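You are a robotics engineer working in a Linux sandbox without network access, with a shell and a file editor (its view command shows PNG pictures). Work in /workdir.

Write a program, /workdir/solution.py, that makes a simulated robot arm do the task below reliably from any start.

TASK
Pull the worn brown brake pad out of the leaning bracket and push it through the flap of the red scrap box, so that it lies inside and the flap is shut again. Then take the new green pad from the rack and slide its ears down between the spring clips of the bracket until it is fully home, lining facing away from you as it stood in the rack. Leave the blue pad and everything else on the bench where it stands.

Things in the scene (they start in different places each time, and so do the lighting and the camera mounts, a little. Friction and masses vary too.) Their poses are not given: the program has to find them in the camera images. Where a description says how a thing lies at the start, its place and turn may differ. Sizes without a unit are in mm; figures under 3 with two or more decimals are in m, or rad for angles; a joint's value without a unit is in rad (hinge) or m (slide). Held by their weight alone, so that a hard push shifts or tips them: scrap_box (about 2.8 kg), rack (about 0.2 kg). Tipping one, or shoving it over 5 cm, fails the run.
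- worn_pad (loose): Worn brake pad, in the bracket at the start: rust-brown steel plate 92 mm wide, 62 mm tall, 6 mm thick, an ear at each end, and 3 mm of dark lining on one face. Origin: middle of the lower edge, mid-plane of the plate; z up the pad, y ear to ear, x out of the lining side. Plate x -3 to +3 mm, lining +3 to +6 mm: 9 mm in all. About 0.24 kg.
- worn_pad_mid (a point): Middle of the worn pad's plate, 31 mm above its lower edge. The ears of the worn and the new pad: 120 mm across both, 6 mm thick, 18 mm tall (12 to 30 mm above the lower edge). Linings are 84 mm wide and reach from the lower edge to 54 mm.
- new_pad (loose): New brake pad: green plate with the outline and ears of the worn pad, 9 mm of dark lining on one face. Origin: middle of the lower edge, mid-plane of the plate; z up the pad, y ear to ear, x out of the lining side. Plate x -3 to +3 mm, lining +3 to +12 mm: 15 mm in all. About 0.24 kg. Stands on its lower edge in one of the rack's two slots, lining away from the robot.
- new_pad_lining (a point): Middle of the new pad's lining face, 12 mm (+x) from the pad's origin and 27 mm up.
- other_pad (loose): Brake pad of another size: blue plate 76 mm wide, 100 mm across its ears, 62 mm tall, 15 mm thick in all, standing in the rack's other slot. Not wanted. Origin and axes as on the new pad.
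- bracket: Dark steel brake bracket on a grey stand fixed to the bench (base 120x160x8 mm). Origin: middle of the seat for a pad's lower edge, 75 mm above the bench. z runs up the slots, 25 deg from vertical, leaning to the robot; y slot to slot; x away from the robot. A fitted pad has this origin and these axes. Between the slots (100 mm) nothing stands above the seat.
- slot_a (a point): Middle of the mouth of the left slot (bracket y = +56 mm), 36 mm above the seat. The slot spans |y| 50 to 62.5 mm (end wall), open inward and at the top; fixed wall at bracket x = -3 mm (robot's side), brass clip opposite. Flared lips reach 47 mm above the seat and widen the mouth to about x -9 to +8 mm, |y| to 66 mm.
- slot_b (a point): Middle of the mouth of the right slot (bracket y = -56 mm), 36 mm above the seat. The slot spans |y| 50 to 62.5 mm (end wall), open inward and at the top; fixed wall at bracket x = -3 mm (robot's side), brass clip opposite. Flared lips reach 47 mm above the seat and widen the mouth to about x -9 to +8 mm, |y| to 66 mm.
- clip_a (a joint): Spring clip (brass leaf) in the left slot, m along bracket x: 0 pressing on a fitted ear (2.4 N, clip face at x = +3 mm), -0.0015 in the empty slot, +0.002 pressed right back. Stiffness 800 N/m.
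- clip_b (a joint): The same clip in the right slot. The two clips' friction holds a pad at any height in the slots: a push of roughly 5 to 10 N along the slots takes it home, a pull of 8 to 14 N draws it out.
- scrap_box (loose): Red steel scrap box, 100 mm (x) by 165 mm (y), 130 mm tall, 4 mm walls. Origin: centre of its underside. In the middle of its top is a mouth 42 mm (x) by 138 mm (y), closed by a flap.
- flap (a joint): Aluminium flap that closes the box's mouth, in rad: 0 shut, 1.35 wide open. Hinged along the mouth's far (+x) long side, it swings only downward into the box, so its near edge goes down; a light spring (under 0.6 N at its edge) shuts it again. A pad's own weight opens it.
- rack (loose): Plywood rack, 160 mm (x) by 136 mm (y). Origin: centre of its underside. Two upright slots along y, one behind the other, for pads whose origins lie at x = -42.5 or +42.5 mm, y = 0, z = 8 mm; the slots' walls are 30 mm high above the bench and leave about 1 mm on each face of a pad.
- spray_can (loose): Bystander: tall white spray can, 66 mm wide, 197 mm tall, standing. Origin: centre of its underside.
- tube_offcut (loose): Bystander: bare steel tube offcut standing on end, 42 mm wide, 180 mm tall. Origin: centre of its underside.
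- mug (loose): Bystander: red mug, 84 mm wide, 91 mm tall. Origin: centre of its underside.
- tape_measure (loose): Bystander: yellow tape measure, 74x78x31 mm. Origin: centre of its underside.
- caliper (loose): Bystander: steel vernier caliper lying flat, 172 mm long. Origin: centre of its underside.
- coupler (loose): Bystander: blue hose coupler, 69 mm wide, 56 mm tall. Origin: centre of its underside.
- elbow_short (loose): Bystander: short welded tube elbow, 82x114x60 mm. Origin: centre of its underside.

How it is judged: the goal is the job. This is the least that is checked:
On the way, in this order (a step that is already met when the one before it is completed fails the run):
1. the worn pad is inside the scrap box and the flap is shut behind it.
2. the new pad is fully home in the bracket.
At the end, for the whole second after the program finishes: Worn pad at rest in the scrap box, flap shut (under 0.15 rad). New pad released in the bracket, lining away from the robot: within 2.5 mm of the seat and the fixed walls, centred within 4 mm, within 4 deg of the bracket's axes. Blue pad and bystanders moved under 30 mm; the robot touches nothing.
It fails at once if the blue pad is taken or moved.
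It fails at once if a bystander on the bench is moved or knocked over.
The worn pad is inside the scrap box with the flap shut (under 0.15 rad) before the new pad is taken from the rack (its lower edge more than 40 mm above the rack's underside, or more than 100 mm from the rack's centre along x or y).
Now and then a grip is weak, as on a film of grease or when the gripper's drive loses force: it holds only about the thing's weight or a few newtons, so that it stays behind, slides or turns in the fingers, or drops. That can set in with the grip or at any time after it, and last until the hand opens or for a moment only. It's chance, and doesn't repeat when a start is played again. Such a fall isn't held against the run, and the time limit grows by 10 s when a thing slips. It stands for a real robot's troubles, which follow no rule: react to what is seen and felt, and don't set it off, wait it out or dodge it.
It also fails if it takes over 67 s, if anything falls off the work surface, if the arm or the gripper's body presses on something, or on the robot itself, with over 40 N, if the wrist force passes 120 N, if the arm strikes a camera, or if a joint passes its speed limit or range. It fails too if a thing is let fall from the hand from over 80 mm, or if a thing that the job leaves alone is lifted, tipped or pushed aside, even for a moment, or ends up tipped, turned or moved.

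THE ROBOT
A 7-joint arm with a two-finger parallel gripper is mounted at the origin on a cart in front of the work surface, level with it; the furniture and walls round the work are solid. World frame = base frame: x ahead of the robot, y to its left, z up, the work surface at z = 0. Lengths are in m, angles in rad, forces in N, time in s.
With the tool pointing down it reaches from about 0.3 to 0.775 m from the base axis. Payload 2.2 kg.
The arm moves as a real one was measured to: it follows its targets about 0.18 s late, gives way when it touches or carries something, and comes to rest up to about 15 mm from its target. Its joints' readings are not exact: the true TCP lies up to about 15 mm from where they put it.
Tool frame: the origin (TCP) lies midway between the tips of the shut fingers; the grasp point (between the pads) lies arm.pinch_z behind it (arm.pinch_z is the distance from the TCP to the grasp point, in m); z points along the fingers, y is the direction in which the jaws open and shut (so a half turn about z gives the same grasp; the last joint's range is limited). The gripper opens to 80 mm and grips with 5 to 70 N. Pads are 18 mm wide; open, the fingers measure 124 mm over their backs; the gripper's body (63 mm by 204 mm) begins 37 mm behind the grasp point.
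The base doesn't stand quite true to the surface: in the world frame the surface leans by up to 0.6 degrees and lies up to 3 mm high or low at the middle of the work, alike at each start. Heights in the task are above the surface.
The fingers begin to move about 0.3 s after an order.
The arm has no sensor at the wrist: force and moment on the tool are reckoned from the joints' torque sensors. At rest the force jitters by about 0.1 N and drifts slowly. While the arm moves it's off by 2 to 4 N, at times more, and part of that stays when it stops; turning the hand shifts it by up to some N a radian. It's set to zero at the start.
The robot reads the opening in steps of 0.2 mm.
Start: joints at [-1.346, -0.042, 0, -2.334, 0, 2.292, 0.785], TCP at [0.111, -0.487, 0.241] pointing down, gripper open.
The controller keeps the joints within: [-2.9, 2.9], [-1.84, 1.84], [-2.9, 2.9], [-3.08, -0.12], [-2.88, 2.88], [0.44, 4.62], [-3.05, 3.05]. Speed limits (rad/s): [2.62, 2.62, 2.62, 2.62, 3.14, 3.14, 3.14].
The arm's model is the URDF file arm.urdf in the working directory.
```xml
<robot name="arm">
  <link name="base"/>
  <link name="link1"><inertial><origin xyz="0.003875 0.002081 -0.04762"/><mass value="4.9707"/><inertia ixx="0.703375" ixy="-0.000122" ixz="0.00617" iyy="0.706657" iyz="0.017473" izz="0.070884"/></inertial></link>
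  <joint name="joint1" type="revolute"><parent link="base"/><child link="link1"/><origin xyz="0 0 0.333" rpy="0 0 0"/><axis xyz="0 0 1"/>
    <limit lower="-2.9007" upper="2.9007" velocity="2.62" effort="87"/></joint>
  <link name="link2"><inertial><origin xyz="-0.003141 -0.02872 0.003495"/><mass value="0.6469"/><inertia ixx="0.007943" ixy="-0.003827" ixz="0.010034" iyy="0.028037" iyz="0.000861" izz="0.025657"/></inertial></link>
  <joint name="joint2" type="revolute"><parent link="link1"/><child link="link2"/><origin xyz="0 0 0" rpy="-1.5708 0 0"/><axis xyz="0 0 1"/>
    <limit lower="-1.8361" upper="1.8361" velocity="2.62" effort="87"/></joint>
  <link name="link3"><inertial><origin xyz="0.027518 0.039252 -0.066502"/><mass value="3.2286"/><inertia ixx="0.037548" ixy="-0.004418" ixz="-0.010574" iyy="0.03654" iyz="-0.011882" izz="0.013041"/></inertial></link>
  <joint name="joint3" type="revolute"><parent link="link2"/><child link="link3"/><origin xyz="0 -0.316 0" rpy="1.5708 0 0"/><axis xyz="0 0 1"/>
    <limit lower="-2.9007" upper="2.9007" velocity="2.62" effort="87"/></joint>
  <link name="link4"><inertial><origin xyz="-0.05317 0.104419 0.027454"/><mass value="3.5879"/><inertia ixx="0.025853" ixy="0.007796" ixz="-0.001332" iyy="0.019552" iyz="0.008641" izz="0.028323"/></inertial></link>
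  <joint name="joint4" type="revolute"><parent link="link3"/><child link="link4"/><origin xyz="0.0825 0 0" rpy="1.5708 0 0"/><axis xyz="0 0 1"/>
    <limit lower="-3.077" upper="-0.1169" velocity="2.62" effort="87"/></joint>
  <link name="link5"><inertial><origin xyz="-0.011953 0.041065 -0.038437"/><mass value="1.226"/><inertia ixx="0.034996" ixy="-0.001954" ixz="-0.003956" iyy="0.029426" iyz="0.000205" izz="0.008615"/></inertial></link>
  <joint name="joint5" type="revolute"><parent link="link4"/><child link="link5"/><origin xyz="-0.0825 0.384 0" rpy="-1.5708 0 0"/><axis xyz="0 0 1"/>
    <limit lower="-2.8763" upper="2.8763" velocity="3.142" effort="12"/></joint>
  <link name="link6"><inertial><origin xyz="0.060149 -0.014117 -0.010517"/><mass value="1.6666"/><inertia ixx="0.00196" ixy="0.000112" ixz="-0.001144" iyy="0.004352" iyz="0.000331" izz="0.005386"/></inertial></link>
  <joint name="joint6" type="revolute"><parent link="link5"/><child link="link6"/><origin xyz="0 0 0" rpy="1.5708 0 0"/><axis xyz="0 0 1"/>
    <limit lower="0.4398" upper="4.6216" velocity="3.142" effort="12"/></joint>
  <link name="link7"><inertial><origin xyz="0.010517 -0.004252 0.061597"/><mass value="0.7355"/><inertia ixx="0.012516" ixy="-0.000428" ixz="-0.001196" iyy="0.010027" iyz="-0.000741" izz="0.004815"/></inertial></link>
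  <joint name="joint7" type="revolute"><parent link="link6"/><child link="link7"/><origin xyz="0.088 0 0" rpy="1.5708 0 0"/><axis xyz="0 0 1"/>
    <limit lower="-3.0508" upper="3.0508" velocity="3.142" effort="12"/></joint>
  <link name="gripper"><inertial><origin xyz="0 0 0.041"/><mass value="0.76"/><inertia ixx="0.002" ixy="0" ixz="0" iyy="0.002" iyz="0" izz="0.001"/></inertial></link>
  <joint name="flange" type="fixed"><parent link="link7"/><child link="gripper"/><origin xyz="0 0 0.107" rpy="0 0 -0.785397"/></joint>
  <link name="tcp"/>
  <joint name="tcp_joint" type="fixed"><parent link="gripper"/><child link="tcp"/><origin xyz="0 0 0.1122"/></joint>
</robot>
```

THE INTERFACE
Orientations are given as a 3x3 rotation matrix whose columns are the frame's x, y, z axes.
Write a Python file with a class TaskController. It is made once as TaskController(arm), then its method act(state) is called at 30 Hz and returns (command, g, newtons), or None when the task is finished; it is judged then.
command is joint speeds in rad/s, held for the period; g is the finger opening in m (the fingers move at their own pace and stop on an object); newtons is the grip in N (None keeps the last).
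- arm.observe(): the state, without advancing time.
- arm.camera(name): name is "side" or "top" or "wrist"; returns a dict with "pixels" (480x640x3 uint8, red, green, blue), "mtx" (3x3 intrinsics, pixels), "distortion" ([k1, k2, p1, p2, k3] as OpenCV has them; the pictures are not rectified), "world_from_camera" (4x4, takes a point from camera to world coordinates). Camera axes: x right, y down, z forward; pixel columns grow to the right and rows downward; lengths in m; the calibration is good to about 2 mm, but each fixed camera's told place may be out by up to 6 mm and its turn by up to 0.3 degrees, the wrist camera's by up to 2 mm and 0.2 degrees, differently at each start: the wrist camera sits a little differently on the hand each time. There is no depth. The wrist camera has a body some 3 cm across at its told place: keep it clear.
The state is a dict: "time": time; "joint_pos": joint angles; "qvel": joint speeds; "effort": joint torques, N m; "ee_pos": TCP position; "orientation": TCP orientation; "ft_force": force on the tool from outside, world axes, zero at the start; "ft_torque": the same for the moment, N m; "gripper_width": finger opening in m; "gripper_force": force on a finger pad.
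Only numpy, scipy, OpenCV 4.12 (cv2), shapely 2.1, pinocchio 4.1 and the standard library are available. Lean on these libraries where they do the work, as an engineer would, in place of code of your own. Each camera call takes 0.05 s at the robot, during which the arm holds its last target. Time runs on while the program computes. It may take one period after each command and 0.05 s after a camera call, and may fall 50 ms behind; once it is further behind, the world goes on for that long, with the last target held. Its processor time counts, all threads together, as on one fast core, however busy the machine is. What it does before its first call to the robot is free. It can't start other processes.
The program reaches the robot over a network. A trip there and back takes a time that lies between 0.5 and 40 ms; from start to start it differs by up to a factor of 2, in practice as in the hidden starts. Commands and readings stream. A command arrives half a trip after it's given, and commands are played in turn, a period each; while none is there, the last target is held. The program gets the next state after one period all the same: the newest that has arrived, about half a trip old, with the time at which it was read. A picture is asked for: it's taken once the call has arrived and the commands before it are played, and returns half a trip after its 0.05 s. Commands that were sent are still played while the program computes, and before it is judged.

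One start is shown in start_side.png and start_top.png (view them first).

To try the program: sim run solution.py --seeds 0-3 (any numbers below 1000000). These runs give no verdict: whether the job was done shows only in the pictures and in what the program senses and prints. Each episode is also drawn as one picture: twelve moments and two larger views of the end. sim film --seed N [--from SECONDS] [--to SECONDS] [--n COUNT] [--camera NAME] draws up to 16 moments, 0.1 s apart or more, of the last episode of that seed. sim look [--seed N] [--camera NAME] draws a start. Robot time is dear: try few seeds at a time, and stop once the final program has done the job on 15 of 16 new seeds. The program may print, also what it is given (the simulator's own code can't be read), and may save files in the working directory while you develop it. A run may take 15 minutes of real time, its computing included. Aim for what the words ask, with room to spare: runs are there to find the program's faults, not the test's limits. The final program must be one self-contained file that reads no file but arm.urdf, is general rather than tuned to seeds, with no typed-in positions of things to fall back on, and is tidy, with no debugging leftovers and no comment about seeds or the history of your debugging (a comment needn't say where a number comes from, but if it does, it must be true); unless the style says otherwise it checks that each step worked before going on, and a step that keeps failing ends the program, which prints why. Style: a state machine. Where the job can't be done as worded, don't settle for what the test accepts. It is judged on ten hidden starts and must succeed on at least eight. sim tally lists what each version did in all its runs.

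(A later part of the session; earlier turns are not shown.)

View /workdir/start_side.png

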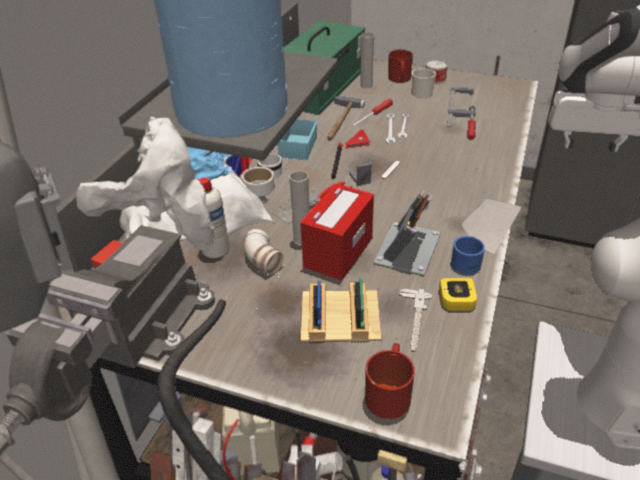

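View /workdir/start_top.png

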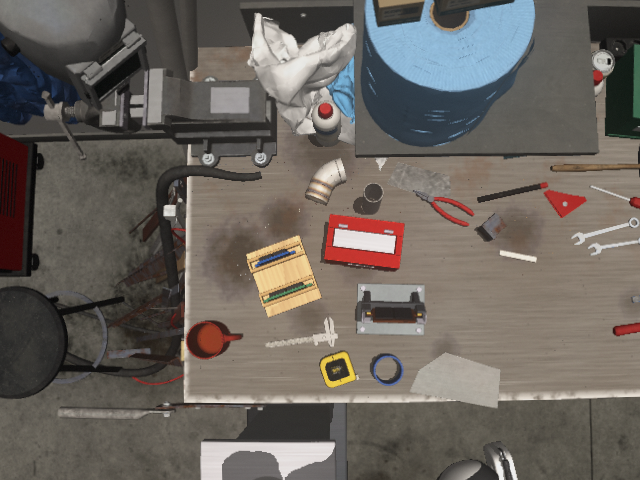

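```bash
cd /workdir; cat > solution.py <<'E'
"""Change a brake pad: the worn one goes into the scrap box, the new one into the bracket.

The top camera gives a rough layout. The wrist camera then fits each part's outline close up, so
that errors of the joint readings and of the camera mount cancel between taking and fitting a pad.
TaskController is a state machine; each state is a generator that yields joint speeds and returns
the next state. Lengths are in m, except in block() and where a name says mm.
"""
import itertools
from collections import Counter, deque, namedtuple

import cv2
import numpy as np
import pinocchio as pin
from numpy.linalg import inv, norm, solve

cv2.setNumThreads(1)

DT = 1 / 30
UP = np.array([0., 0., 1.])
LEAN = np.radians(25)
SEAT_HEIGHT, RACK_FLOOR, PAD_HEIGHT, BOX_HEIGHT, BOX_FLOOR = .075, .008, .062, .130, .004
PAD_WEIGHT = 2.35
GRIP_FORCE = 65
JAWS_OPEN = .046
TRAVEL_HEIGHT = .27     # of the TCP: a held pad passes over the spray can
CLEARANCE = .016        # wanted between the hand and anything it should not touch
MAX_TRIES = 4           # entries into any one state


class Failure(Exception):
    """A step cannot be done; the program ends and says why."""


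# ---------------------------------------------------------------- geometry

def rot(axis, angle):
    return pin.utils.rotate(axis, float(angle))


def pose(R=np.eye(3), p=(0, 0, 0)):
    T = np.eye(4)
    T[:3, :3], T[:3, 3] = R, p
    return T


def shift(x=0., y=0., z=0.):
    return pose(p=(x, y, z))


def apply(T, points):
    return np.asarray(points) @ T[:3, :3].T + T[:3, 3]


def gap(A, B):
    """Offset (mm) and turn (degrees) of frame B in frame A."""
    D = inv(A) @ B
    return D[:3, 3] * 1e3, np.degrees(pin.log3(D[:3, :3]))


def ramp(value, zero_at, one_at):
    return np.clip((value - zero_at) / (one_at - zero_at), 0, 1)


def block(x0, x1, y0, y1, z0, z1):
    """A box given by its bounds in mm, as (pose of its centre, half sizes)."""
    lo, hi = np.array([x0, y0, z0]) * 1e-3, np.array([x1, y1, z1]) * 1e-3
    return pose(p=(lo + hi) / 2), (hi - lo) / 2


def both_ends(x0, x1, y0, y1, z0, z1):
    """A block and its mirror image in y."""
    return [block(x0, x1, y0, y1, z0, z1), block(x0, x1, -y1, -y0, z0, z1)]


def placed(T, blocks):
    return [(T @ centre, half) for centre, half in blocks]


def first_hit(origin, rays, blocks):
    """How far along each ray the nearest block lies, in ray lengths (inf for a miss)."""
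    best = np.full(len(rays), np.inf)
    for C, half in blocks:
        o, d = ((origin - C[:3, 3]) @ C[:3, :3])[:, None], C[:3, :3].T @ rays.T + 1e-12
        a, b = (-half[:, None] - o) / d, (half[:, None] - o) / d
        near, far = np.minimum(a, b).max(0), np.maximum(a, b).min(0)
        best = np.where((near < far) & (near > 0), np.minimum(best, near), best)
    return best


PLATE = [block(-2.9, 2.9, -45.8, 45.8, .2, 61.8), block(-2.9, 2.9, -59.8, 59.8, 12.2, 29.8)]
SLOTS = (both_ends(-12, -3.5, 48, 72, 0, 49) + both_ends(3.5, 12, 48, 72, 0, 49)
         + both_ends(-12, 12, 62, 72, 0, 49) + [block(-14, 20, -72, 72, -15, 0)])
RACK_SLOT = (both_ends(-11, 20, 62, 68, -8, 23)
             + [block(-11, -3.5, -68, 68, -8, 23), block(12.5, 20, -68, 68, -8, 23), block(-11, 20, -68, 68, -8, 1)])


def fingers(opening):
    """Both fingers in the tool frame, a little oversize."""
    w = opening * 500
    return both_ends(-12, 12, w - 1, w + 17, -25, 2) + both_ends(-14, 14, w - 1, w + 32, -60, -14)


# ---------------------------------------------------------------- pictures

class View:
    """One picture with its calibration, and the blocks that hide parts of the scene in it."""

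    def __init__(self, shot, screens=()):
        self.rgb = shot["pixels"]
        self.K = np.array(shot["mtx"])
        self.k1 = shot["distortion"][0]
        self.T = np.array(shot["world_from_camera"])
        self.screens = list(screens)

    def project(self, points):
        C = (points - self.T[:3, 3]) @ self.T[:3, :3]
        xy = C[..., :2] / np.maximum(C[..., 2:], 1e-3)
        r2 = np.minimum(xy[..., :1] ** 2 + xy[..., 1:] ** 2, 2.)
        return xy * (1 + self.k1 * r2) * np.diag(self.K)[:2] + self.K[:2, 2]


def sample(image, uv):
    uv = uv.astype(np.float32)
    return cv2.remap(image, uv[..., 0], uv[..., 1], cv2.INTER_LINEAR, borderMode=cv2.BORDER_REPLICATE)


# Colour memberships, 0 to 1. They go by channel ratios, which hold in shadow too.

def channels(rgb):
    return cv2.split(rgb.astype(np.float32) + 4)


def green(rgb):
    r, g, b = channels(rgb)
    return ramp(g / r, 1.1, 1.5) * ramp(g / b, 1., 1.2)


def brown(rgb):
    r, g, b = channels(rgb)
    return ramp(r / g, 1.25, 1.5) * ramp(r / g, 2.8, 2.3) * ramp(g / b, 1.05, 1.2)


def red(rgb):
    r, g, b = channels(rgb)
    return ramp(r / g, 2.2, 3.) * ramp(g / b, 1.6, 1.3)


def reddish(rgb):
    r, g, _ = channels(rgb)
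    return ramp(r / g, 1.6, 2.2)


def plywood(rgb):
    r, g, b = channels(rgb)
    return ramp(g / b, 1.2, 1.4) * ramp(r / g, 1.6, 1.4) * ramp(r / g, .9, 1.)


def pale(rgb):
    r, g, _ = channels(rgb)
    return ramp(r / g, 1.5, 1.2) * ramp(g, 60, 100)


def dark(rgb):
    return ramp(rgb.max(-1).astype(np.float32), 85, 55)


# ---------------------------------------------------------------- rough layout, from the top camera

CELL = .002
GRID = np.stack(np.meshgrid(np.arange(.20, .86, CELL), np.arange(-.66, .40, CELL), indexing="ij"), -1)


def plan_view(view, height):
    """The picture resampled on a level grid over the arm's reach."""
    return sample(view.rgb, view.project(np.dstack([GRID, np.full(GRID.shape[:2], height)])))


def soft(margin):
    return ramp(margin, -CELL / 2, CELL / 2)


def correlate(layers, mask_of, window=np.s_[:, :]):
    """Score a pattern at every cell. layers: (membership, [(weight, *area)]); mask_of draws an area."""
    score = 0
    for member, areas in layers:
        masks = [(weight, mask_of(*area)) for weight, *area in areas]
        kernel = sum(weight * mask / mask.sum() for weight, mask in masks)
        score = score + cv2.filter2D(member[window], -1, kernel.astype(np.float32), borderType=cv2.BORDER_CONSTANT)
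    return score


def find_bars(layers, half, yaws=np.radians(np.arange(-54, 55, 9))):
    """Best (score, x, y, yaw) of a pattern of rectangles (x, y, size x, size y)."""
    gx, gy = np.mgrid[-half:half + 1, -half:half + 1] * CELL

    def best_at(yaw, window):
        u, v = gx * np.cos(yaw) + gy * np.sin(yaw), gy * np.cos(yaw) - gx * np.sin(yaw)
        score = correlate(layers, lambda x, y, sx, sy: soft(sx / 2 - abs(u - x)) * soft(sy / 2 - abs(v - y)), window)
        i, j = np.unravel_index(score.argmax(), score.shape)
        return float(score[i, j]), i + window[0].start, j + window[1].start, yaw

    _, i, j, yaw = max(best_at(a, np.s_[0:, 0:]) for a in yaws)
    m = half + 12
    near = np.s_[max(i - m, 0):i + m, max(j - m, 0):j + m]
    score, i, j, yaw = max(best_at(a, near) for a in yaw + np.radians(np.arange(-6, 6.1, 1.5)))
    return score, *GRID[i, j], yaw


def ring_scores(layers):
    """Score at every cell of a pattern of concentric rings (inner radius, outer radius)."""
    r = np.hypot(*np.mgrid[-26:27, -26:27]) * CELL
    return correlate(layers, lambda inner, outer: soft(outer - r) * soft(r - inner))


def require(found, least, name):
    if found[0] < least:
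        raise Failure(f"the {name} is not to be seen from above")
    return found[1:]


def find_box(view):
    im = plan_view(view, BOX_HEIGHT)
    mouth = (0, 0, .042, .138)
    top = [(.3, .037, 0, .02, .16), (.3, -.037, 0, .02, .16), (.2, 0, .076, .09, .01), (.2, 0, -.076, .09, .01)]
    x, y, yaw = require(find_bars([(red(im), top + [(-.5, *mouth)]), (pale(im), [(.5, *mouth)])], 48), .8, "scrap box")
    return pose(rot("z", yaw), (x, y, 0))


def find_new_pad(view):
    im = plan_view(view, .06)
    layers = [(green(im), [(1, 0, 0, .007, .1), (-.5, .016, 0, .01, .1), (-.5, -.016, 0, .01, .1)]),
              (plywood(im), [(.15, .025, 0, .012, .1), (.15, -.02, 0, .012, .1)])]
    x, y, yaw = require(find_bars(layers, 32), .45, "new pad")
    return pose(rot("z", yaw), (x, y, RACK_FLOOR))


def find_bracket(view):
    """The bracket's frame, from the top edge and the lining of the worn pad in it."""
    height = SEAT_HEIGHT + PAD_HEIGHT * np.cos(LEAN)
    im = plan_view(view, height)
    layers = [(brown(im), [(1, 0, 0, .008, .092), (-.5, .018, 0, .012, .092), (-.5, -.014, 0, .012, .092)]),
              (dark(im), [(.5, .018, 0, .016, .084)])]
    x, y, yaw = require(find_bars(layers, 32), .55, "worn pad")
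    return pose(rot("z", yaw) @ rot("y", -LEAN), (x, y, height)) @ shift(z=-PAD_HEIGHT)


def find_tube(view, height=.18):
    """The tube shows as a thin rim, brighter all the way round than what lies inside and outside it."""
    def log_grey(rgb):
        return np.log(rgb.astype(np.float32).mean(-1) + 10)

    ridge = cv2.morphologyEx(log_grey(plan_view(view, height)), cv2.MORPH_TOPHAT, np.ones((4, 4), np.uint8))
    rough = ring_scores([(ramp(ridge, .03, .2), [(1, .019, .021), (-.6, -1, .016), (-.4, .024, .028)])])
    centres = GRID.reshape(-1, 2)[np.argpartition(-rough.ravel(), 300)[:300]]
    centres = (centres[:, None] + np.mgrid[-1:2, -1:2].reshape(2, -1).T * CELL / 2).reshape(-1, 2)
    angles = np.linspace(0, 2 * np.pi, 24, endpoint=False)
    spokes, grey = np.c_[np.cos(angles), np.sin(angles)], log_grey(view.rgb)
    inside, rim, outside = (
        sample(grey, view.project(np.insert(centres[:, None] + r * spokes, 2, height, axis=2))) for r in (.015, .02, .025))
    score = (np.clip(rim - inside, -.15, .15) + np.clip(rim - outside, -.15, .1)).mean(1)
    return score.max(), centres[score.argmax()]


def find_bystanders(view):
    """The bystanders tall enough to meet the hand, as upright cylinders (centre, radius, height)."""
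    def peak(layers):
        score = ring_scores(layers)
        return score.max(), GRID.reshape(-1, 2)[score.argmax()]

    im = plan_view(view, .19)
    can = peak([(red(im), [(1, -1, .011), (-1, .02, .03)]), (pale(im), [(.5, .018, .028)])])
    mug = peak([(reddish(plan_view(view, .091)), [(.5, -1, .025), (.5, .025, .04), (-1, .046, .052)])])
    found = [(find_tube(view), .1, .021, .18), (can, 1.2, .033, .197), (mug, .55, .044, .091)]
    return [(centre, radius, height) for (score, centre), least, radius, height in found if score > least]


# ---------------------------------------------------------------- close fit, from the wrist camera

class Shape:
    """A part made of blocks, some of them painted; it is located by the outline of its paint."""

    def __init__(self, name, painted, plain, colour, contrast, spacing):
        self.name, self.painted, self.plain, self.colour = name, painted, plain, colour
        self.contrast = np.array(contrast, np.float32)      # channel weights that make the paint bright
        self.centre = painted[0][0]
        points, tangents = [], []
        edges = [(part, axis) for part in painted for axis in range(3)] + [(part, 1) for part in plain]
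        for ((C, half), axis), signs in itertools.product(edges, itertools.product((1, -1), repeat=2)):
            n = max(int(2 * half[axis] / spacing), 5)
            P = np.tile(np.insert(signs, axis, 0) * half, (n, 1))
            P[:, axis] = np.linspace(.001 - half[axis], half[axis] - .001, n)
            points.append(apply(C, P))
            tangents.append(np.tile(C[:3, axis], (n, 1)))
        self.points, self.tangents = np.vstack(points), np.vstack(tangents)

    def outline(self, view, T, fixtures):
        """Points of the paint's visible outline with the part at T: place, pixel, outward normal."""
        eye = view.T[:3, 3]
        painted, plain = placed(T, self.painted), placed(T, self.plain)
        P, tangent = apply(T, self.points), self.tangents @ T[:3, :3].T
        uv = view.project(P)
        keep = ((uv > 6) & (uv < np.array(view.rgb.shape[1::-1]) - 6)).all(1) & ((P - eye) @ view.T[:3, 2] > .02)
        keep &= first_hit(eye, P - eye, painted + plain) > .97
        P, tangent, uv = P[keep], tangent[keep], uv[keep]
        rays = P - eye
        aside = np.cross(rays, tangent)
        aside *= norm(rays, axis=1, keepdims=True) / (norm(aside, axis=1, keepdims=True) + 1e-12)
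        probes = np.vstack([rays + angle * aside for angle in (.002, .008, -.002, -.008)])
        to_paint, to_plain, to_screen = (first_hit(eye, probes, blocks).reshape(4, -1)
                                         for blocks in (painted, plain, placed(T, fixtures) + view.screens))
        paint = to_paint < to_plain
        keep = (paint[0] == paint[1]) & (paint[2] == paint[3]) & (paint[0] != paint[2])
        keep &= (to_screen > np.minimum(np.minimum(to_paint, to_plain), 1.)).all(0)
        outward = aside * np.where(paint[0], -1, 1)[:, None]
        normal = (view.project(P + 1e-3 * tangent) - uv)[:, ::-1] * (1, -1)
        normal /= norm(normal, axis=1, keepdims=True) + 1e-12
        normal *= np.sign(((view.project(P + 1e-3 * outward) - uv) * normal).sum(1))[:, None]
        return P[keep], uv[keep], normal[keep]


def pad_shape(name, lining_mm, colour, contrast):
    shape = Shape(name, PLATE, [block(2.9, 3 + lining_mm, -42, 42, 0, 54)], colour, contrast, .002)
    shape.thickness = (6 + lining_mm) * 1e-3
    shape.middle = lining_mm * .5e-3        # x of the plane midway between the two faces
    return shape


WORN = pad_shape("worn pad", 3, brown, (1, -1.1, 0))
NEW = pad_shape("new pad", 9, green, (-1, 1, 0))
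BOX = Shape("scrap box", [block(-49.7, 49.7, -82.2, 82.2, 0, 129.7)], [], red, (1, -1.1, 0), .004)


def twist(d):
    return pose(pin.exp3(d[3:]), d[:3])


def pixel_jacobian(view, frame, points):
    """How the points' pixels move with a small twist of the frame that carries them."""
    local, uv = apply(inv(frame), points), view.project(points)
    return np.stack([view.project(apply(frame @ twist(1e-5 * e), local)) - uv for e in np.eye(6)], -1) / 1e-5


def edge_offsets(member, level, uv, normal, reach):
    """Along each normal, the distance in pixels to where the paint ends, and whether it does end."""
    s = np.arange(-reach - 2.5, reach + 2.6, .5)
    line = uv[:, None] + s[:, None] * normal[:, None]
    m, v, s = sample(member, line), sample(level, line), s[5:-5]
    edge = (v[:, 4:-6] - v[:, 6:-4]).clip(0) * ramp(m[:, :-10] - m[:, 10:], .2, .6)
    best = (np.sqrt(edge) * np.exp(-.5 * (s / reach) ** 2)).argmax(1)
    peak = edge * (abs(s - s[best, None]) <= 1) + 1e-9
    return peak @ s / peak.sum(1), peak.max(1) > 1


def fit(shape, views, guess, doubt, fixtures=(), search=0):
    """Fit a part's pose to its outline in the views. Returns (pose, share of the outline that agrees).

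    doubt: of the guess, along (mm) and about (degrees) the part's axes. fixtures: blocks in the part's
    frame that may hide it. search: how many pixels round the guess to look first, in the first view.
    """
    sigma = np.r_[np.array(doubt[:3]) * 1e-3, np.radians(doubt[3:])]
    maps = [(shape.colour(v.rgb), v.rgb.astype(np.float32) @ shape.contrast) for v in views]
    start, to_origin = guess @ shape.centre, inv(shape.centre)
    x = np.zeros(6)                          # the correction, in units of sigma
    if search:
        P, uv, normal = shape.outline(views[0], guess, fixtures)
        if len(P) < 20:
            return guess, 0.
        steps = np.mgrid[-search:search + 1:3, -search:search + 1:3].reshape(2, -1).T[:, None]
        member = cv2.GaussianBlur(maps[0][0], (0, 0), 2)
        score = sample(member, steps + (uv - 4 * normal)[::2]) - sample(member, steps + (uv + 4 * normal)[::2])
        J = pixel_jacobian(views[0], start, P) * sigma
        x = solve(np.einsum("nij,nik->jk", J, J) / len(P) + np.eye(6), J.mean(0).T @ steps[score.mean(1).argmax(), 0])
    for reach in (16, 11, 7, 5, 3, 3):
        frame = start @ twist(x * sigma)
        rows = []
        for view, (member, level) in zip(views, maps):
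            P, uv, normal = shape.outline(view, frame @ to_origin, fixtures)
            if len(P) < 15:
                return guess, 0.
            rows.append((np.einsum("ni,nij->nj", normal, pixel_jacobian(view, frame, P)) * sigma,
                         *edge_offsets(member, level, uv, normal, reach)))
        J, offset, found = (np.concatenate(column) for column in zip(*rows))
        step = np.zeros(6)
        for _ in range(4):
            weighted = J.T * (found / (1 + ((offset - J @ step) / (.3 * reach)) ** 2) / 8)
            step = solve(weighted @ J + np.eye(6), weighted @ offset - x)
        x += step
    return start @ twist(x * sigma) @ to_origin, float((found & (abs(offset - J @ step) < 2)).mean())


def flap_is_shut(view, box):
    """An open flap, or a pad lying on it, leaves part of the mouth dark or coloured."""
    mouth = np.stack(np.meshgrid(np.linspace(-.014, .014, 8), np.linspace(-.05, .05, 20), [BOX_HEIGHT - .005]), -1)
    r, g, _ = channels(sample(view.rgb, view.project(apply(box, mouth[:, :, 0]))))
    return ((r < 1.25 * g) & (g > 55)).mean() > .93


# ---------------------------------------------------------------- the arm

class Kinematics:
    POSTURE_WEIGHT = np.diag([0, 0, 3., 0, 1., 0, 0])       # the spare freedom keeps joints 3 and 5 near zero

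    def __init__(self):
        self.model = pin.buildModelFromUrdf("arm.urdf")
        self.data = self.model.createData()
        self.tcp = self.model.getFrameId("tcp")
        self.lo, self.hi = self.model.lowerPositionLimit + .1, self.model.upperPositionLimit - .1

    def fk(self, q):
        pin.framesForwardKinematics(self.model, self.data, q)
        return self.data.oMf[self.tcp].homogeneous.copy()

    def jacobian(self, q):
        return pin.computeFrameJacobian(self.model, self.data, q, self.tcp, pin.LOCAL_WORLD_ALIGNED)

    def inertia(self, q):
        M = np.triu(pin.crba(self.model, self.data, q))
        return M + np.triu(M, 1).T + .1 * np.eye(7)

    def error(self, T, q):
        F = self.fk(q)
        return np.r_[T[:3, 3] - F[:3, 3], pin.log3(T[:3, :3] @ F[:3, :3].T)]

    def ik(self, T, q, rounds=2, damping=40):
        """Step from q towards the pose T, and a little towards the preferred posture."""
        for _ in range(rounds):
            J = self.jacobian(q) * 1e3
            H = J.T @ J + self.POSTURE_WEIGHT + damping * np.eye(7)
            dq = solve(H, J.T @ self.error(T, q) * 1e3 - self.POSTURE_WEIGHT @ q)
            q = np.clip(q + dq / max(1, abs(dq).max() / .4), self.lo, self.hi)
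        return q

    def solve(self, T):
        """Joint angles for a pose of the hand pointing roughly down, or None if it is out of reach."""
        bearing, heading = np.arctan2(T[1, 3], T[0, 3]), np.arctan2(T[1, 0], T[0, 0])
        last = np.pi / 4 + (bearing - heading + np.pi) % (2 * np.pi) - np.pi
        q = self.ik(T, np.array([bearing, .2, 0, -2.1, 0, 2.3, last]), 25, 2)
        return q if abs(self.error(T, q)).max() < 1e-3 else None


class Servo:
    """Makes the soft arm follow a joint path, by offsetting its targets for lag, friction and load."""

    # Rounded from a fit to the arm's recorded response.
    JOINT_STIFFNESS = np.diag([40, 35, 70, 20, 35, 27, 15.])
    TOOL_STIFFNESS = np.array([330.] * 3 + [14.] * 3)
    FRICTION = np.array([.7, 1.1, .8, .9, 1., .65, .65])
    LAG, KP, KD, KI = .12, 1.3, .04, 1.2
    MAX_SPEED = np.array([1.7] * 4 + [2.2] * 3)

    def __init__(self, kin, q):
        self.kin, self.target, self.bias = kin, q.copy(), np.zeros(7)
        self.rebase(q)

    def rebase(self, q):
        """Take q as the place to be, from now on."""
        self.path = deque([q.copy()] * 4, maxlen=4)
        self.speed, self.error = np.zeros(7), np.zeros(7)

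    @property
    def q(self):
        return self.path[-1]

    def step(self, q_wanted, q_measured, force, stiff, learn):
        speed = (q_wanted - self.q) / DT
        self.path.append(q_wanted)
        error = .8 * self.path[0] + .2 * self.path[1] - q_measured       # readings come about 3 periods late
        J = self.kin.jacobian(q_wanted)
        K = J.T * self.TOOL_STIFFNESS @ J + self.JOINT_STIFFNESS
        if learn:
            self.bias += self.KI * DT * K @ np.clip(error, -.005, .005) / (1 + (abs(speed).max() / .3) ** 2)
            self.bias = np.clip(self.bias, -2 * self.FRICTION, 2 * self.FRICTION)
        torque = (self.bias + J[:3].T @ force + self.FRICTION * np.tanh((speed + stiff * 1.3 * error) / .02)
                  + .85 * self.kin.inertia(q_wanted) @ np.clip((speed - self.speed) / DT, -5, 5))
        feedback = self.KP * error + self.KD * (error - self.error) / DT
        target = q_wanted + self.LAG * speed + stiff * np.clip(feedback, -.08, .08) + solve(K, torque)
        target = np.clip(target, self.kin.lo - .07, self.kin.hi + .07)
        command = np.clip((target - self.target) / DT, -self.MAX_SPEED, self.MAX_SPEED)
        self.target += command * DT
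        self.speed, self.error = speed, error
        return command


def ease(t):
    t = min(max(t, 0.), 1.)
    return t ** 3 * (10 - 15 * t + 6 * t * t)


# ---------------------------------------------------------------- grasps

def surface_points(part, spacing=.01):
    C, half = part
    P = np.stack(np.meshgrid(*(np.linspace(-h, h, int(2 * h / spacing) + 2) for h in half)), -1).reshape(-1, 3)
    return apply(C, P[np.isclose(abs(P), half).any(1)])


# The hand as spheres (x, y, z, radius) in the tool frame: body, camera, wrist.
HAND = np.vstack([np.insert(surface_points(block(-31.5, 31.5, -102, 102, -112, -46), .012), 3, 0, axis=1),
                  [(.071, .024, -.092, .022), (.05, .024, -.11, .025)],
                  [(0, 0, -z, .055) for z in (.14, .18, .22, .26)]])


def clearance(hand, cylinders, blocks):
    """Least distance from the hand at the given pose to the obstacles; negative inside one."""
    P = apply(hand, HAND[:, :3])
    excesses = [np.c_[norm(P[:, :2] - centre, axis=1) - radius, P[:, 2] - height] for centre, radius, height in cylinders]
    excesses += [abs(apply(inv(C), P)) - half for C, half in blocks]
    return min(((norm(e.clip(0), axis=1) + e.max(1).clip(max=0) - HAND[:, 3]).min() for e in excesses), default=1.)


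class Grasp(namedtuple("Grasp", "side roll along height")):
    """A pinch on a pad's two faces, from above.

    side: +1 or -1, the end of the pad (sign of y) that the camera is on. roll: how far the hand leans
    away from that end. along: offset of the TCP away from that end. height: of the TCP on the pad.
    """

    def on(self, pad):
        """The tool's pose in the pad's frame."""
        upright = np.array([[0, self.side, 0], [self.side, 0, 0], [0, 0, -1.]])
        return pose(rot("x", self.side * self.roll) @ upright, (pad.middle, -self.side * self.along, self.height))


def grasp_options(sides, heights):
    """Grasps with their costs, the plainest first."""
    leans = ((0, 0), (0, 12), (15, 10), (25, 14), (25, 20), (35, 20), (42, 22))      # degrees, mm
    options = [(.1 * roll + .1 * along + 300 * abs(height - heights[0]) + (side != sides[0]),
                Grasp(side, np.radians(roll), along * 1e-3, height))
               for side in sides for roll, along in leans for height in heights]
    return sorted(options)


def box_drop(box, pitch=0.):
    """The frame in which a pad hangs through the mouth, with its origin on the box's top."""
    return box @ pose(rot("y", -pitch), (-.001 - .012 * np.sin(pitch), 0, BOX_HEIGHT))


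# ---------------------------------------------------------------- the job

class TaskController:
    def __init__(self, arm):
        self.arm, self.kin = arm, Kinematics()
        self.state = self.servo = None
        self.opening = JAWS_OPEN
        self.held = None            # the pad in the fingers, ...
        self.in_hand = None         # ... and its pose in the tool frame
        self.machine = self.run()

    def act(self, state):
        self.state = state
        command = next(self.machine, None)
        return None if command is None else (command, self.opening, GRIP_FORCE)

    def run(self):
        self.servo = Servo(self.kin, np.array(self.state["joint_pos"]))
        tries, step = Counter(), self.survey
        try:
            while step:
                tries[step.__name__] += 1
                if tries[step.__name__] > MAX_TRIES:
                    raise Failure(f"{step.__name__} was tried {MAX_TRIES} times without getting further")
                self.say(step.__name__)
                step = yield from step()
            self.say("done: the worn pad is in the box and the new pad is home")
        except Failure as failure:
            self.say(f"stopped: {failure}")

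    def say(self, text):
        print(f"[{self.state['time']:5.1f} s] {text}")

    # ---- motion

    @property
    def hand(self):
        return pose(self.state["orientation"], self.state["ee_pos"])

    @property
    def goal(self):
        return self.kin.fk(self.servo.q)

    def tick(self, q=None, force=np.zeros(3), stiff=True, learn=True):
        load = PAD_WEIGHT * UP if self.holding() else 0
        return self.servo.step(self.servo.q if q is None else q, np.array(self.state["joint_pos"]),
                               force + load, stiff, learn and stiff)

    def wait(self, seconds, **mode):
        for _ in range(round(seconds / DT)):
            yield self.tick(**mode)

    def settle(self, tolerance=.001, patience=.7):
        yield from self.wait(.2)
        for _ in range(round(patience / DT)):
            error = self.kin.error(self.goal, np.array(self.state["joint_pos"]))
            if norm(error[:3]) < tolerance and norm(error[3:]) < 6 * tolerance and norm(self.state["qvel"]) < .05:
                return
            yield self.tick()

    def move(self, *poses, pace=1.):
        """Go through the poses in straight lines, rounding the corners."""
        start = last = self.goal
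        legs, begin, end = [], 0., 0.
        for T in poses:
            offset, turn = T[:3, 3] - last[:3, 3], pin.log3(T[:3, :3] @ last[:3, :3].T)
            span = max(.3, 2.3 * norm(offset) ** .5, 1.2 * norm(turn) ** .5, 1.3 * norm(turn)) / pace
            begin = end - .4 * min(span, end - begin)
            end = begin + span
            legs.append((begin, span, offset, turn))
            last = T
        for t in np.arange(DT, end + DT, DT):
            R, p = start[:3, :3], start[:3, 3]
            for begin, span, offset, turn in legs:
                u = ease((t - begin) / span)
                R, p = pin.exp3(u * turn) @ R, p + u * offset
            yield self.tick(self.kin.ik(pose(R, p), self.servo.q))

    def swing(self, T):
        """Go to a pose along a straight line in joint space, which lets the hand turn right round."""
        start, end = self.servo.q, self.kin.solve(T)
        if end is None:
            raise Failure("a pose is out of the arm's reach")
        span = max(1., (abs(end - start) * 1.9 / (.8 * Servo.MAX_SPEED)).max())
        for t in np.arange(DT, span + DT, DT):
            yield self.tick(start + ease(t / span) * (end - start))

    def travel(self, T):
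        """Go to a pose over the top of everything on the bench."""
        def raised(F):
            return shift(z=max(TRAVEL_HEIGHT - F[2, 3], 0)) @ F

        here, there = self.goal, self.kin.solve(raised(T))
        if there is None or abs(there[6] - self.servo.q[6]) > 1.5:
            yield from self.move(raised(here))
            yield from self.swing(raised(T))
            yield from self.move(T)
        else:
            yield from self.move(*([raised(here)] if here[2, 3] < TRAVEL_HEIGHT else []), raised(T), T)

    def stroke(self, axis, length, speed, max_force):
        """Slide along an axis, pushing with up to max_force where it is resisted. Returns the way made."""
        start, planned, v, force, stalled = self.goal, 0., 0., 0., 0.
        recent = deque([0.] * 4, maxlen=4)
        made = deque(maxlen=6)
        for _ in range(round((length / speed + 3) / DT)):
            made.append((self.state["ee_pos"] - start[:3, 3]) @ axis)
            behind = recent[0] - made[-1]
            force = np.clip(force + 5000 * DT * (behind - .001), 0, max_force)
            wanted = min(speed * ramp(behind, .006, .002), np.sqrt(.5 * (length - planned)))
            v += np.clip(wanted - v, -.6 * DT, .4 * DT)
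            planned = min(planned + v * DT, length)
            recent.append(planned)
            blocked = force == max_force and behind > .002 and made[-1] - made[0] < .0005
            stalled = stalled + DT if blocked else 0
            if stalled > .2 or (recent[0] > length - 1e-4 and behind < .0015):
                break
            yield self.tick(self.kin.ik(pose(p=planned * axis) @ start, self.servo.q), force * axis, learn=False)
        else:
            stalled = 1.
        if stalled:
            self.servo.rebase(np.array(self.state["joint_pos"]))
        return made[-1]

    # ---- fingers

    def holding(self):
        return self.held is not None and self.state["gripper_width"] > .003

    def close_on(self, pad, where):
        """Shut the fingers on a pad that stands at the given pose. Returns whether they hold it."""
        self.opening = 0.
        yield from self.wait(.4, stiff=False)
        widths = deque(maxlen=4)
        for _ in range(round(1.2 / DT)):
            widths.append(self.state["gripper_width"])
            if len(widths) == 4 and np.ptp(widths) < .0003 and widths[-1] < pad.thickness + .003:
                break
            yield self.tick(stiff=False)
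        self.servo.rebase(np.array(self.state["joint_pos"]))
        if abs(self.state["gripper_width"] - pad.thickness) > .002:
            self.say(f"the fingers stopped at {self.state['gripper_width'] * 1e3:.1f} mm, not on the {pad.name}")
            return False
        view = self.look()
        seen, agreement = fit(pad, [view], where, (2, .7, .7, .4, 1.5, 1), self.fixtures)
        self.held, self.in_hand = pad, inv(self.hand) @ (seen if agreement > .5 else where)
        return True

    def let_go(self, opening=JAWS_OPEN):
        self.opening, self.held = opening, None
        yield from self.wait(.35, stiff=False)
        for _ in range(round(.8 / DT)):
            if self.state["gripper_width"] > opening - .002:
                break
            yield self.tick(stiff=False)

    def check_grip(self):
        """Update the held pad's pose in the fingers. Returns how far it slid (mm), or None if it is gone."""
        if not self.holding():
            return None
        view = self.look()
        before = self.hand @ self.in_hand
        seen, agreement = fit(self.held, [view], before, (.2, 3, 3, 3, .2, .2))
        if agreement < .7:
            guesses = (before @ self.held.centre @ pose(rot("x", turn), (0, 0, slide)) @ inv(self.held.centre)
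                       for slide, turn in ((-.012, 0), (.012, 0), (0, .25), (0, -.25), (-.022, 0)))
            fits = [fit(self.held, [view], guess, (.2, 6, 8, 10, .2, .2)) for guess in guesses]
            seen, agreement = max(fits + [(seen, agreement + .05)], key=lambda f: f[1])
        ears = [(0, -.06, .012), (0, .06, .012)]
        slid = norm(apply(seen, ears) - apply(before, ears), axis=1).max() * 1e3
        if slid > 3:
            self.say(f"the {self.held.name} has slid {slid:.0f} mm in the fingers")
            self.in_hand = inv(self.hand) @ seen
        return slid

    # ---- looking and planning

    def look(self, screens=()):
        return View(self.arm.camera("wrist"), placed(self.hand, fingers(self.state["gripper_width"])) + list(screens))

    def viewpoint(self, where, R, distance, aside):
        """The hand's pose, turned by R in a pad's frame, from which the camera faces that pad."""
        camera = pose(R) @ self.camera_mount
        eye = np.array([aside, 0, .05]) - distance * camera[:3, 2]
        return where @ pose(R, eye - camera[:3, 3])

    def sight(self, pad, where, grasp, fixtures, doubt):
        """Locate a standing pad from two viewpoints: one facing its back, one in line with its plate."""
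        R, views = grasp.on(pad)[:3, :3], []
        for distance, aside in ((.225, -.06), (.18, .012)):
            T = self.viewpoint(where, R, distance, aside)
            T = self.lifted_clear(T)
            near = norm(T[:3, 3] - self.goal[:3, 3]) < .12 and T[:3, 0] @ self.goal[:3, 0] > .8
            yield from self.move(T) if near else self.travel(T)
            yield from self.settle(.003)
            views.append(self.look())
            where, agreement = fit(pad, views[::-1], where, doubt, fixtures, search=60 if len(views) == 1 else 24)
        return where if agreement > .55 else None

    def lifted_clear(self, T):
        while clearance(T, self.cylinders, self.solids()) < CLEARANCE + .01:
            T = shift(z=.01) @ T
        return T

    def solids(self):
        return placed(self.box, BOX.painted) + placed(self.bracket, [block(-14, 20, -72, 72, -70, 47)])

    def choose_grasp(self, pad, sides, heights, places):
        """The plainest grasp that keeps the hand clear and within reach with the pad at each of the places."""
        best, best_score = None, -np.inf
        for cost, grasp in grasp_options(sides, heights):
            if CLEARANCE * 1e3 - cost <= best_score:
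                break
            G = grasp.on(pad)
            if clearance(G, [], PLATE) < .005:
                continue
            room = min(clearance(T @ G, self.cylinders, self.solids()) for T in places)
            score = min(room, CLEARANCE) * 1e3 - cost
            if score > best_score and room > .002 and all(self.kin.solve(T @ G) is not None for T in places):
                best, best_score = grasp, score
        if best is None:
            raise Failure(f"there is no room for the hand at the {pad.name}")
        return best

    def take(self, pad, where, grasp, fixtures):
        """Bring the open fingers down over a standing pad and shut them. Returns whether they hold it."""
        G, self.fixtures = grasp.on(pad), fixtures
        way = PAD_HEIGHT + .016 - grasp.height
        yield from self.move(where @ shift(z=way + .03) @ G, where @ shift(z=way) @ G)
        yield from self.settle(.002)
        made = yield from self.stroke(-where[:3, 2], way, .07, 2)
        if made > way - .004:
            yield from self.settle()
            if (yield from self.close_on(pad, where)):
                return True
        yield from self.back_off(where)
        return False

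    def back_off(self, where):
        """Open the fingers and draw them off a pad along its z axis."""
        yield from self.let_go()
        yield from self.move(pose(p=.06 * where[:3, 2]) @ self.goal)

    # ---- states

    def survey(self):
        top = View(self.arm.camera("top"))
        self.camera_mount = inv(self.hand) @ self.look().T
        self.box, self.bracket, self.new_at = find_box(top), find_bracket(top), find_new_pad(top)
        self.cylinders = find_bystanders(top)
        in_slots = [self.bracket, self.bracket @ shift(z=.06)]
        self.new_grasp = self.choose_grasp(NEW, (1, -1), (.033, .039, .045), [self.new_at] + in_slots)
        side = self.new_grasp.side
        self.worn_grasp = self.choose_grasp(WORN, (side, -side), (.045,), in_slots)
        self.worn_at = None
        yield self.tick()
        return self.sight_worn

    def sight_worn(self):
        """Locate the worn pad, with the hand turned as it will be to fit the new one."""
        first = self.worn_at is None
        doubt = (10, 10, 8, .7, .7, 4) if first else (2, 3, 15, 5, 3, 1)
        seen = yield from self.sight(WORN, self.bracket if first else self.worn_at, self.new_grasp, SLOTS, doubt)
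        if seen is None:
            return self.sight_worn
        self.worn_at = seen
        if first:
            self.bracket = seen
        return self.pull_worn

    def pull_worn(self):
        if not (yield from self.take(WORN, self.worn_at, self.worn_grasp, SLOTS)):
            return self.sight_worn
        axis = self.bracket[:3, 2]
        yield from self.stroke(axis, .008, .04, 22)
        slid = self.check_grip()
        if slid is None or slid > 3:
            yield from self.back_off(self.bracket)
            return self.sight_worn
        yield from self.stroke(axis, .055, .06, 22)
        if self.check_grip() is None:
            yield from self.back_off(self.bracket)
            return self.sight_worn
        return self.post_worn

    def post_worn(self):
        """Push the worn pad through the flap until the fingertips are in the mouth, and let go."""
        def hand_at(pitch, height):
            """The pad upright and centred in the mouth, the TCP at the given height over the box's top."""
            G = inv(self.in_hand)
            return box_drop(self.box, pitch) @ shift(-WORN.middle, 0, height - G[2, 3]) @ G

        depth = .012
        pitch = max(np.radians([0, 6, 12]), key=lambda a: min(clearance(hand_at(a, -depth), self.cylinders, []), CLEARANCE))
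        yield from self.travel(hand_at(pitch, .1))
        yield from self.settle(.003)
        if self.check_grip() is None:
            return self.find_fallen
        pad = placed(self.hand @ self.in_hand, [block(-6, 9, -63, 63, -3, 65)])
        seen, agreement = fit(BOX, [self.look(pad)], self.box, (10, 10, 8, .7, .7, 4), search=60)
        if agreement < .55:
            return self.post_worn
        self.box = seen
        start = inv(self.in_hand)[2, 3] + .012
        yield from self.move(hand_at(pitch, start))
        yield from self.settle()
        axis = box_drop(self.box, pitch)[:3, 2]
        yield from self.stroke(-axis, start + depth, .06, 2)
        fall = (inv(self.box) @ self.hand @ self.in_hand)[2, 3] - BOX_FLOOR
        if self.holding() and fall > .076:
            self.say("the worn pad is held up in the mouth")
            yield from self.move(hand_at(pitch, start))
            return self.post_worn
        self.say(f"letting go {fall * 1e3:.0f} mm above the box's floor")
        yield from self.let_go(WORN.thickness + .004)
        yield from self.wait(.25, stiff=False)
        yield from self.move(hand_at(pitch, .04), hand_at(pitch, .11))
        self.opening = JAWS_OPEN
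        return self.check_box

    def check_box(self):
        yield from self.settle(.003)
        if flap_is_shut(self.look(), self.box):
            return self.lift_new
        yield from self.wait(.4)
        return self.check_box

    def lift_new(self):
        seen = yield from self.sight(NEW, self.new_at, self.new_grasp, RACK_SLOT, (10, 10, 8, .7, 1.5, 4))
        if seen is None:
            return self.lift_new
        self.new_at = seen
        if not (yield from self.take(NEW, seen, self.new_grasp, RACK_SLOT)):
            return self.lift_new
        made = yield from self.stroke(UP, .012, .04, 4)
        slid = self.check_grip()
        if slid is None or slid > 3:
            yield from self.stroke(-UP, max(made - (slid or 0) * 1e-3, .001), .04, 2)
            yield from self.back_off(seen)
            return self.lift_new
        yield from self.stroke(UP, .025, .07, 4)
        return self.insert_new

    def insert_new(self):
        """Line the ears up over the slots' lips and push the pad down until it stops."""
        def hand_at(height):
            return self.bracket @ shift(z=height) @ inv(self.in_hand)

        start, axis = .043, self.bracket[:3, 2]
        if norm(self.goal[:3, 3] - hand_at(start)[:3, 3]) > .05:
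            yield from self.travel(hand_at(start + .04))
        for _ in range(3):
            yield from self.move(hand_at(start))
            yield from self.settle(.0008)
            slid = self.check_grip()
            if slid is None:
                return self.find_fallen
            if slid < 3:
                break
        yield from self.stroke(-axis, start + .02, .035, 16)
        self.check_grip()
        self.new_at = self.hand @ self.in_hand
        offset, _ = gap(self.bracket, self.new_at)
        if offset[2] > 14:
            self.say(f"the new pad stopped {offset[2]:.0f} mm above the seat")
            yield from self.stroke(axis, start - offset[2] * 1e-3, .05, 22)
            return self.insert_new
        yield from self.back_off(self.bracket)
        return self.check_seat

    def check_seat(self):
        """Compare the new pad's pose with where the worn one sat, seen from the same viewpoints."""
        seen = yield from self.sight(NEW, self.new_at, self.new_grasp, SLOTS, (3, 3, 8, 2, 2, 1))
        if seen is None:
            return self.check_seat
        self.new_at = seen
        offset, turn = gap(self.bracket @ shift(z=.04), seen @ shift(z=.04))
        self.say(f"the new pad is off the worn one's place by {offset.round(1)} mm, {turn.round(1)} degrees")
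        return None if offset[2] < 1.5 and abs(offset[0]) < 2 and abs(turn).max() < 2.5 else self.press_home

    def press_home(self):
        if (yield from self.take(NEW, self.new_at, self.new_grasp, SLOTS)):
            yield from self.stroke(-self.bracket[:3, 2], .03, .035, 22)
            self.new_at = self.bracket
            yield from self.back_off(self.bracket)
        return self.check_seat

    def find_fallen(self):
        yield self.tick()
        raise Failure("a pad has fallen")
E
cat > hook.py <<'E'

# ======== development wrapper
import pickle as _pk, zlib as _z
np.set_printoptions(precision=2,suppress=True,linewidth=160)
_L={'log':[],'fits':[],'shots':[]}
_fit=fit
def fit(shape,views,guess,doubt,fixtures=(),search=0):
    T,a=_fit(shape,views,guess,doubt,fixtures,search)
    o,t=gap(guess@shape.centre,T@shape.centre)
    print(f'      fit {_L["t"]:.1f} {shape.name} n={len(views)} a={a:.2f}',o.round(1),t.round(1))
    _L['fits'].append(dict(t=_L['t'],name=shape.name,views=[v.__dict__ for v in views],guess=guess,doubt=doubt,fixtures=fixtures,search=search,T=T,a=a))
    return T,a
_TC=TaskController
class _Arm:
    def __init__(s,a): s.a=a;s.pinch_z=a.pinch_z
    def camera(s,n):
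        r=s.a.camera(n);_L['shots'].append((_L['t'],n,r));return r
class TaskController(_TC):
    def __init__(s,arm): _TC.__init__(s,_Arm(arm))
    def choose_grasp(s,*a):
        g=_TC.choose_grasp(s,*a);print('     ',g);return g
    def act(s,st):
        _L['t']=st['time']
        try: r=_TC.act(s,st)
        except Exception:
            import traceback;print(traceback.format_exc());r=None
        _L['log'].append(dict(st,qr=s.servo.q.copy(),qc=s.servo.target.copy(),goal=s.goal,g=s.opening,held=s.held is not None))
        if r is None or (st['time']>76 and not _L.get('saved')):
            _L['saved']=1
            _L['end']={k:v for k,v in s.__dict__.items() if isinstance(v,(np.ndarray,list))}
            k=_z.crc32(_L['shots'][0][2]['pixels'].tobytes());_pk.dump(_L,open(f'd/tmp_{k}.pkl','wb'));print('KEY',k)
        return r
E
cat > go.sh <<'E'
#!/bin/bash
cd /workdir; cat solution.py hook.py $2 > dev.py; sim run dev.py --seeds $1 > o.txt
python3 - <<'P'
import re,os
t=open('o.txt').read()
for blk in re.split(r'(?m)^(?=seed \d+: )',t):
    m=re.match(r'seed (\d+):.*?KEY (\d+)',blk,re.S)
    if m: os.rename(f'd/tmp_{m[2]}.pkl',f'd/run_{m[1]}.pkl')
P
cat o.txt
E
chmod +x go.sh
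cat > t6.py <<'E'
from solution import *
import pickle,time
np.set_printoptions(precision=2,suppress=True,linewidth=160)
for s in range(24):
    d=pickle.load(open(f'd/start_{s}.pkl','rb'))
    class A:
        def camera(s,n): return d['top']
    c=TaskController(A());q=np.array([-1.346,-0.042,0,-2.334,0,2.292,0.785]);F=c.kin.fk(q)
    c.state=dict(time=0,joint_pos=q,orientation=F[:3,:3],ee_pos=F[:3,3],gripper_width=.08);c.servo=Servo(c.kin,q)
    t=time.process_time();next(c.survey());t=time.process_time()-t
    G=c.new_grasp.on(NEW)
    print(s,round(t,2),len(c.cylinders),find_tube(View(d['top'])),np.array(c.new_grasp)*[1,57.3,1e3,1e3],np.array(c.worn_grasp)*[1,57.3,1e3,1e3],
      np.array([clearance(T@G,c.cylinders,c.solids())*1e3 for T in(c.new_at,c.bracket)]).round(),c.kin.solve(c.bracket@G))
E
OMP_NUM_THREADS=1 python3 t6.py
```

```text
0 0.99 3 (np.float32(0.24832843), array([ 0.68, -0.24])) [ 1.  0.  0. 45.] [ 1.  0.  0. 45.] [ 8. 44.] [-1.01  0.49  0.24 -2.09  0.51  2.92 -1.8 ]
1 0.86 2 (np.float32(0.22454612), array([ 0.74, -0.26])) [ 1.  0.  0. 33.] [ 1.  0.  0. 45.] [94. 32.] [-0.95  0.51  0.25 -2.08  0.57  2.9  -1.94]
2 0.85 3 (np.float32(0.23002255), array([ 0.72, -0.28])) [ 1.  0.  0. 33.] [ 1.  0.  0. 45.] [25. 32.] [ 0.34  0.5  -0.27 -2.16 -0.3   3.05 -0.12]
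3 0.87 3 (np.float32(0.22603083), array([ 0.7 , -0.31])) [ 1.  0.  0. 33.] [ 1.  0.  0. 45.] [67. 32.] [ 0.01  0.2  -0.01 -2.51  1.71  3.12 -2.55]
4 0.89 3 (np.float32(0.22280975), array([ 0.75, -0.05])) [-1.  0.  0. 33.] [-1.  0.  0. 45.] [51. 32.] [ 0.29  0.47 -0.17 -2.22 -0.12  3.11  2.66]
5 0.9 3 (np.float32(0.22730227), array([ 0.69, -0.29])) [ 1.  0.  0. 33.] [ 1.  0.  0. 45.] [28. 32.] [-0.97  0.41  0.47 -2.37  0.3   3.14 -1.53]
6 0.89 3 (np.float32(0.2327377), array([ 0.72, -0.29])) [ 1.  0.  0. 33.] [ 1.  0.  0. 45.] [64. 32.] [-0.98  0.48  0.23 -2.12  0.67  2.86 -2.12]
7 0.94 3 (np.float32(0.2310843), array([ 0.73, -0.25])) [ 1.  0.  0. 33.] [ 1.  0.  0. 45.] [90. 32.] [-0.58  0.46  0.33 -2.25  0.31  3.09 -1.47]
Traceback (most recent call last):
  File "/workdir/t6.py", line 10, in <module>
    t=time.process_time();next(c.survey());t=time.process_time()-t
                          ~~~~^^^^^^^^^^^^
  File "/workdir/solution.py", line 789, in survey
    self.new_grasp = self.choose_grasp(NEW, (1, -1), (.033, .039, .045), [self.new_at] + in_slots)
                     ~~~~~~~~~~~~~~~~~^^^^^^^^^^^^^^^^^^^^^^^^^^^^^^^^^^^^^^^^^^^^^^^^^^^^^^^^^^^^
  File "/workdir/solution.py", line 759, in choose_grasp
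    raise Failure(f"there is no room for the hand at the {pad.name}")
solution.Failure: there is no room for the hand at the new pad
```

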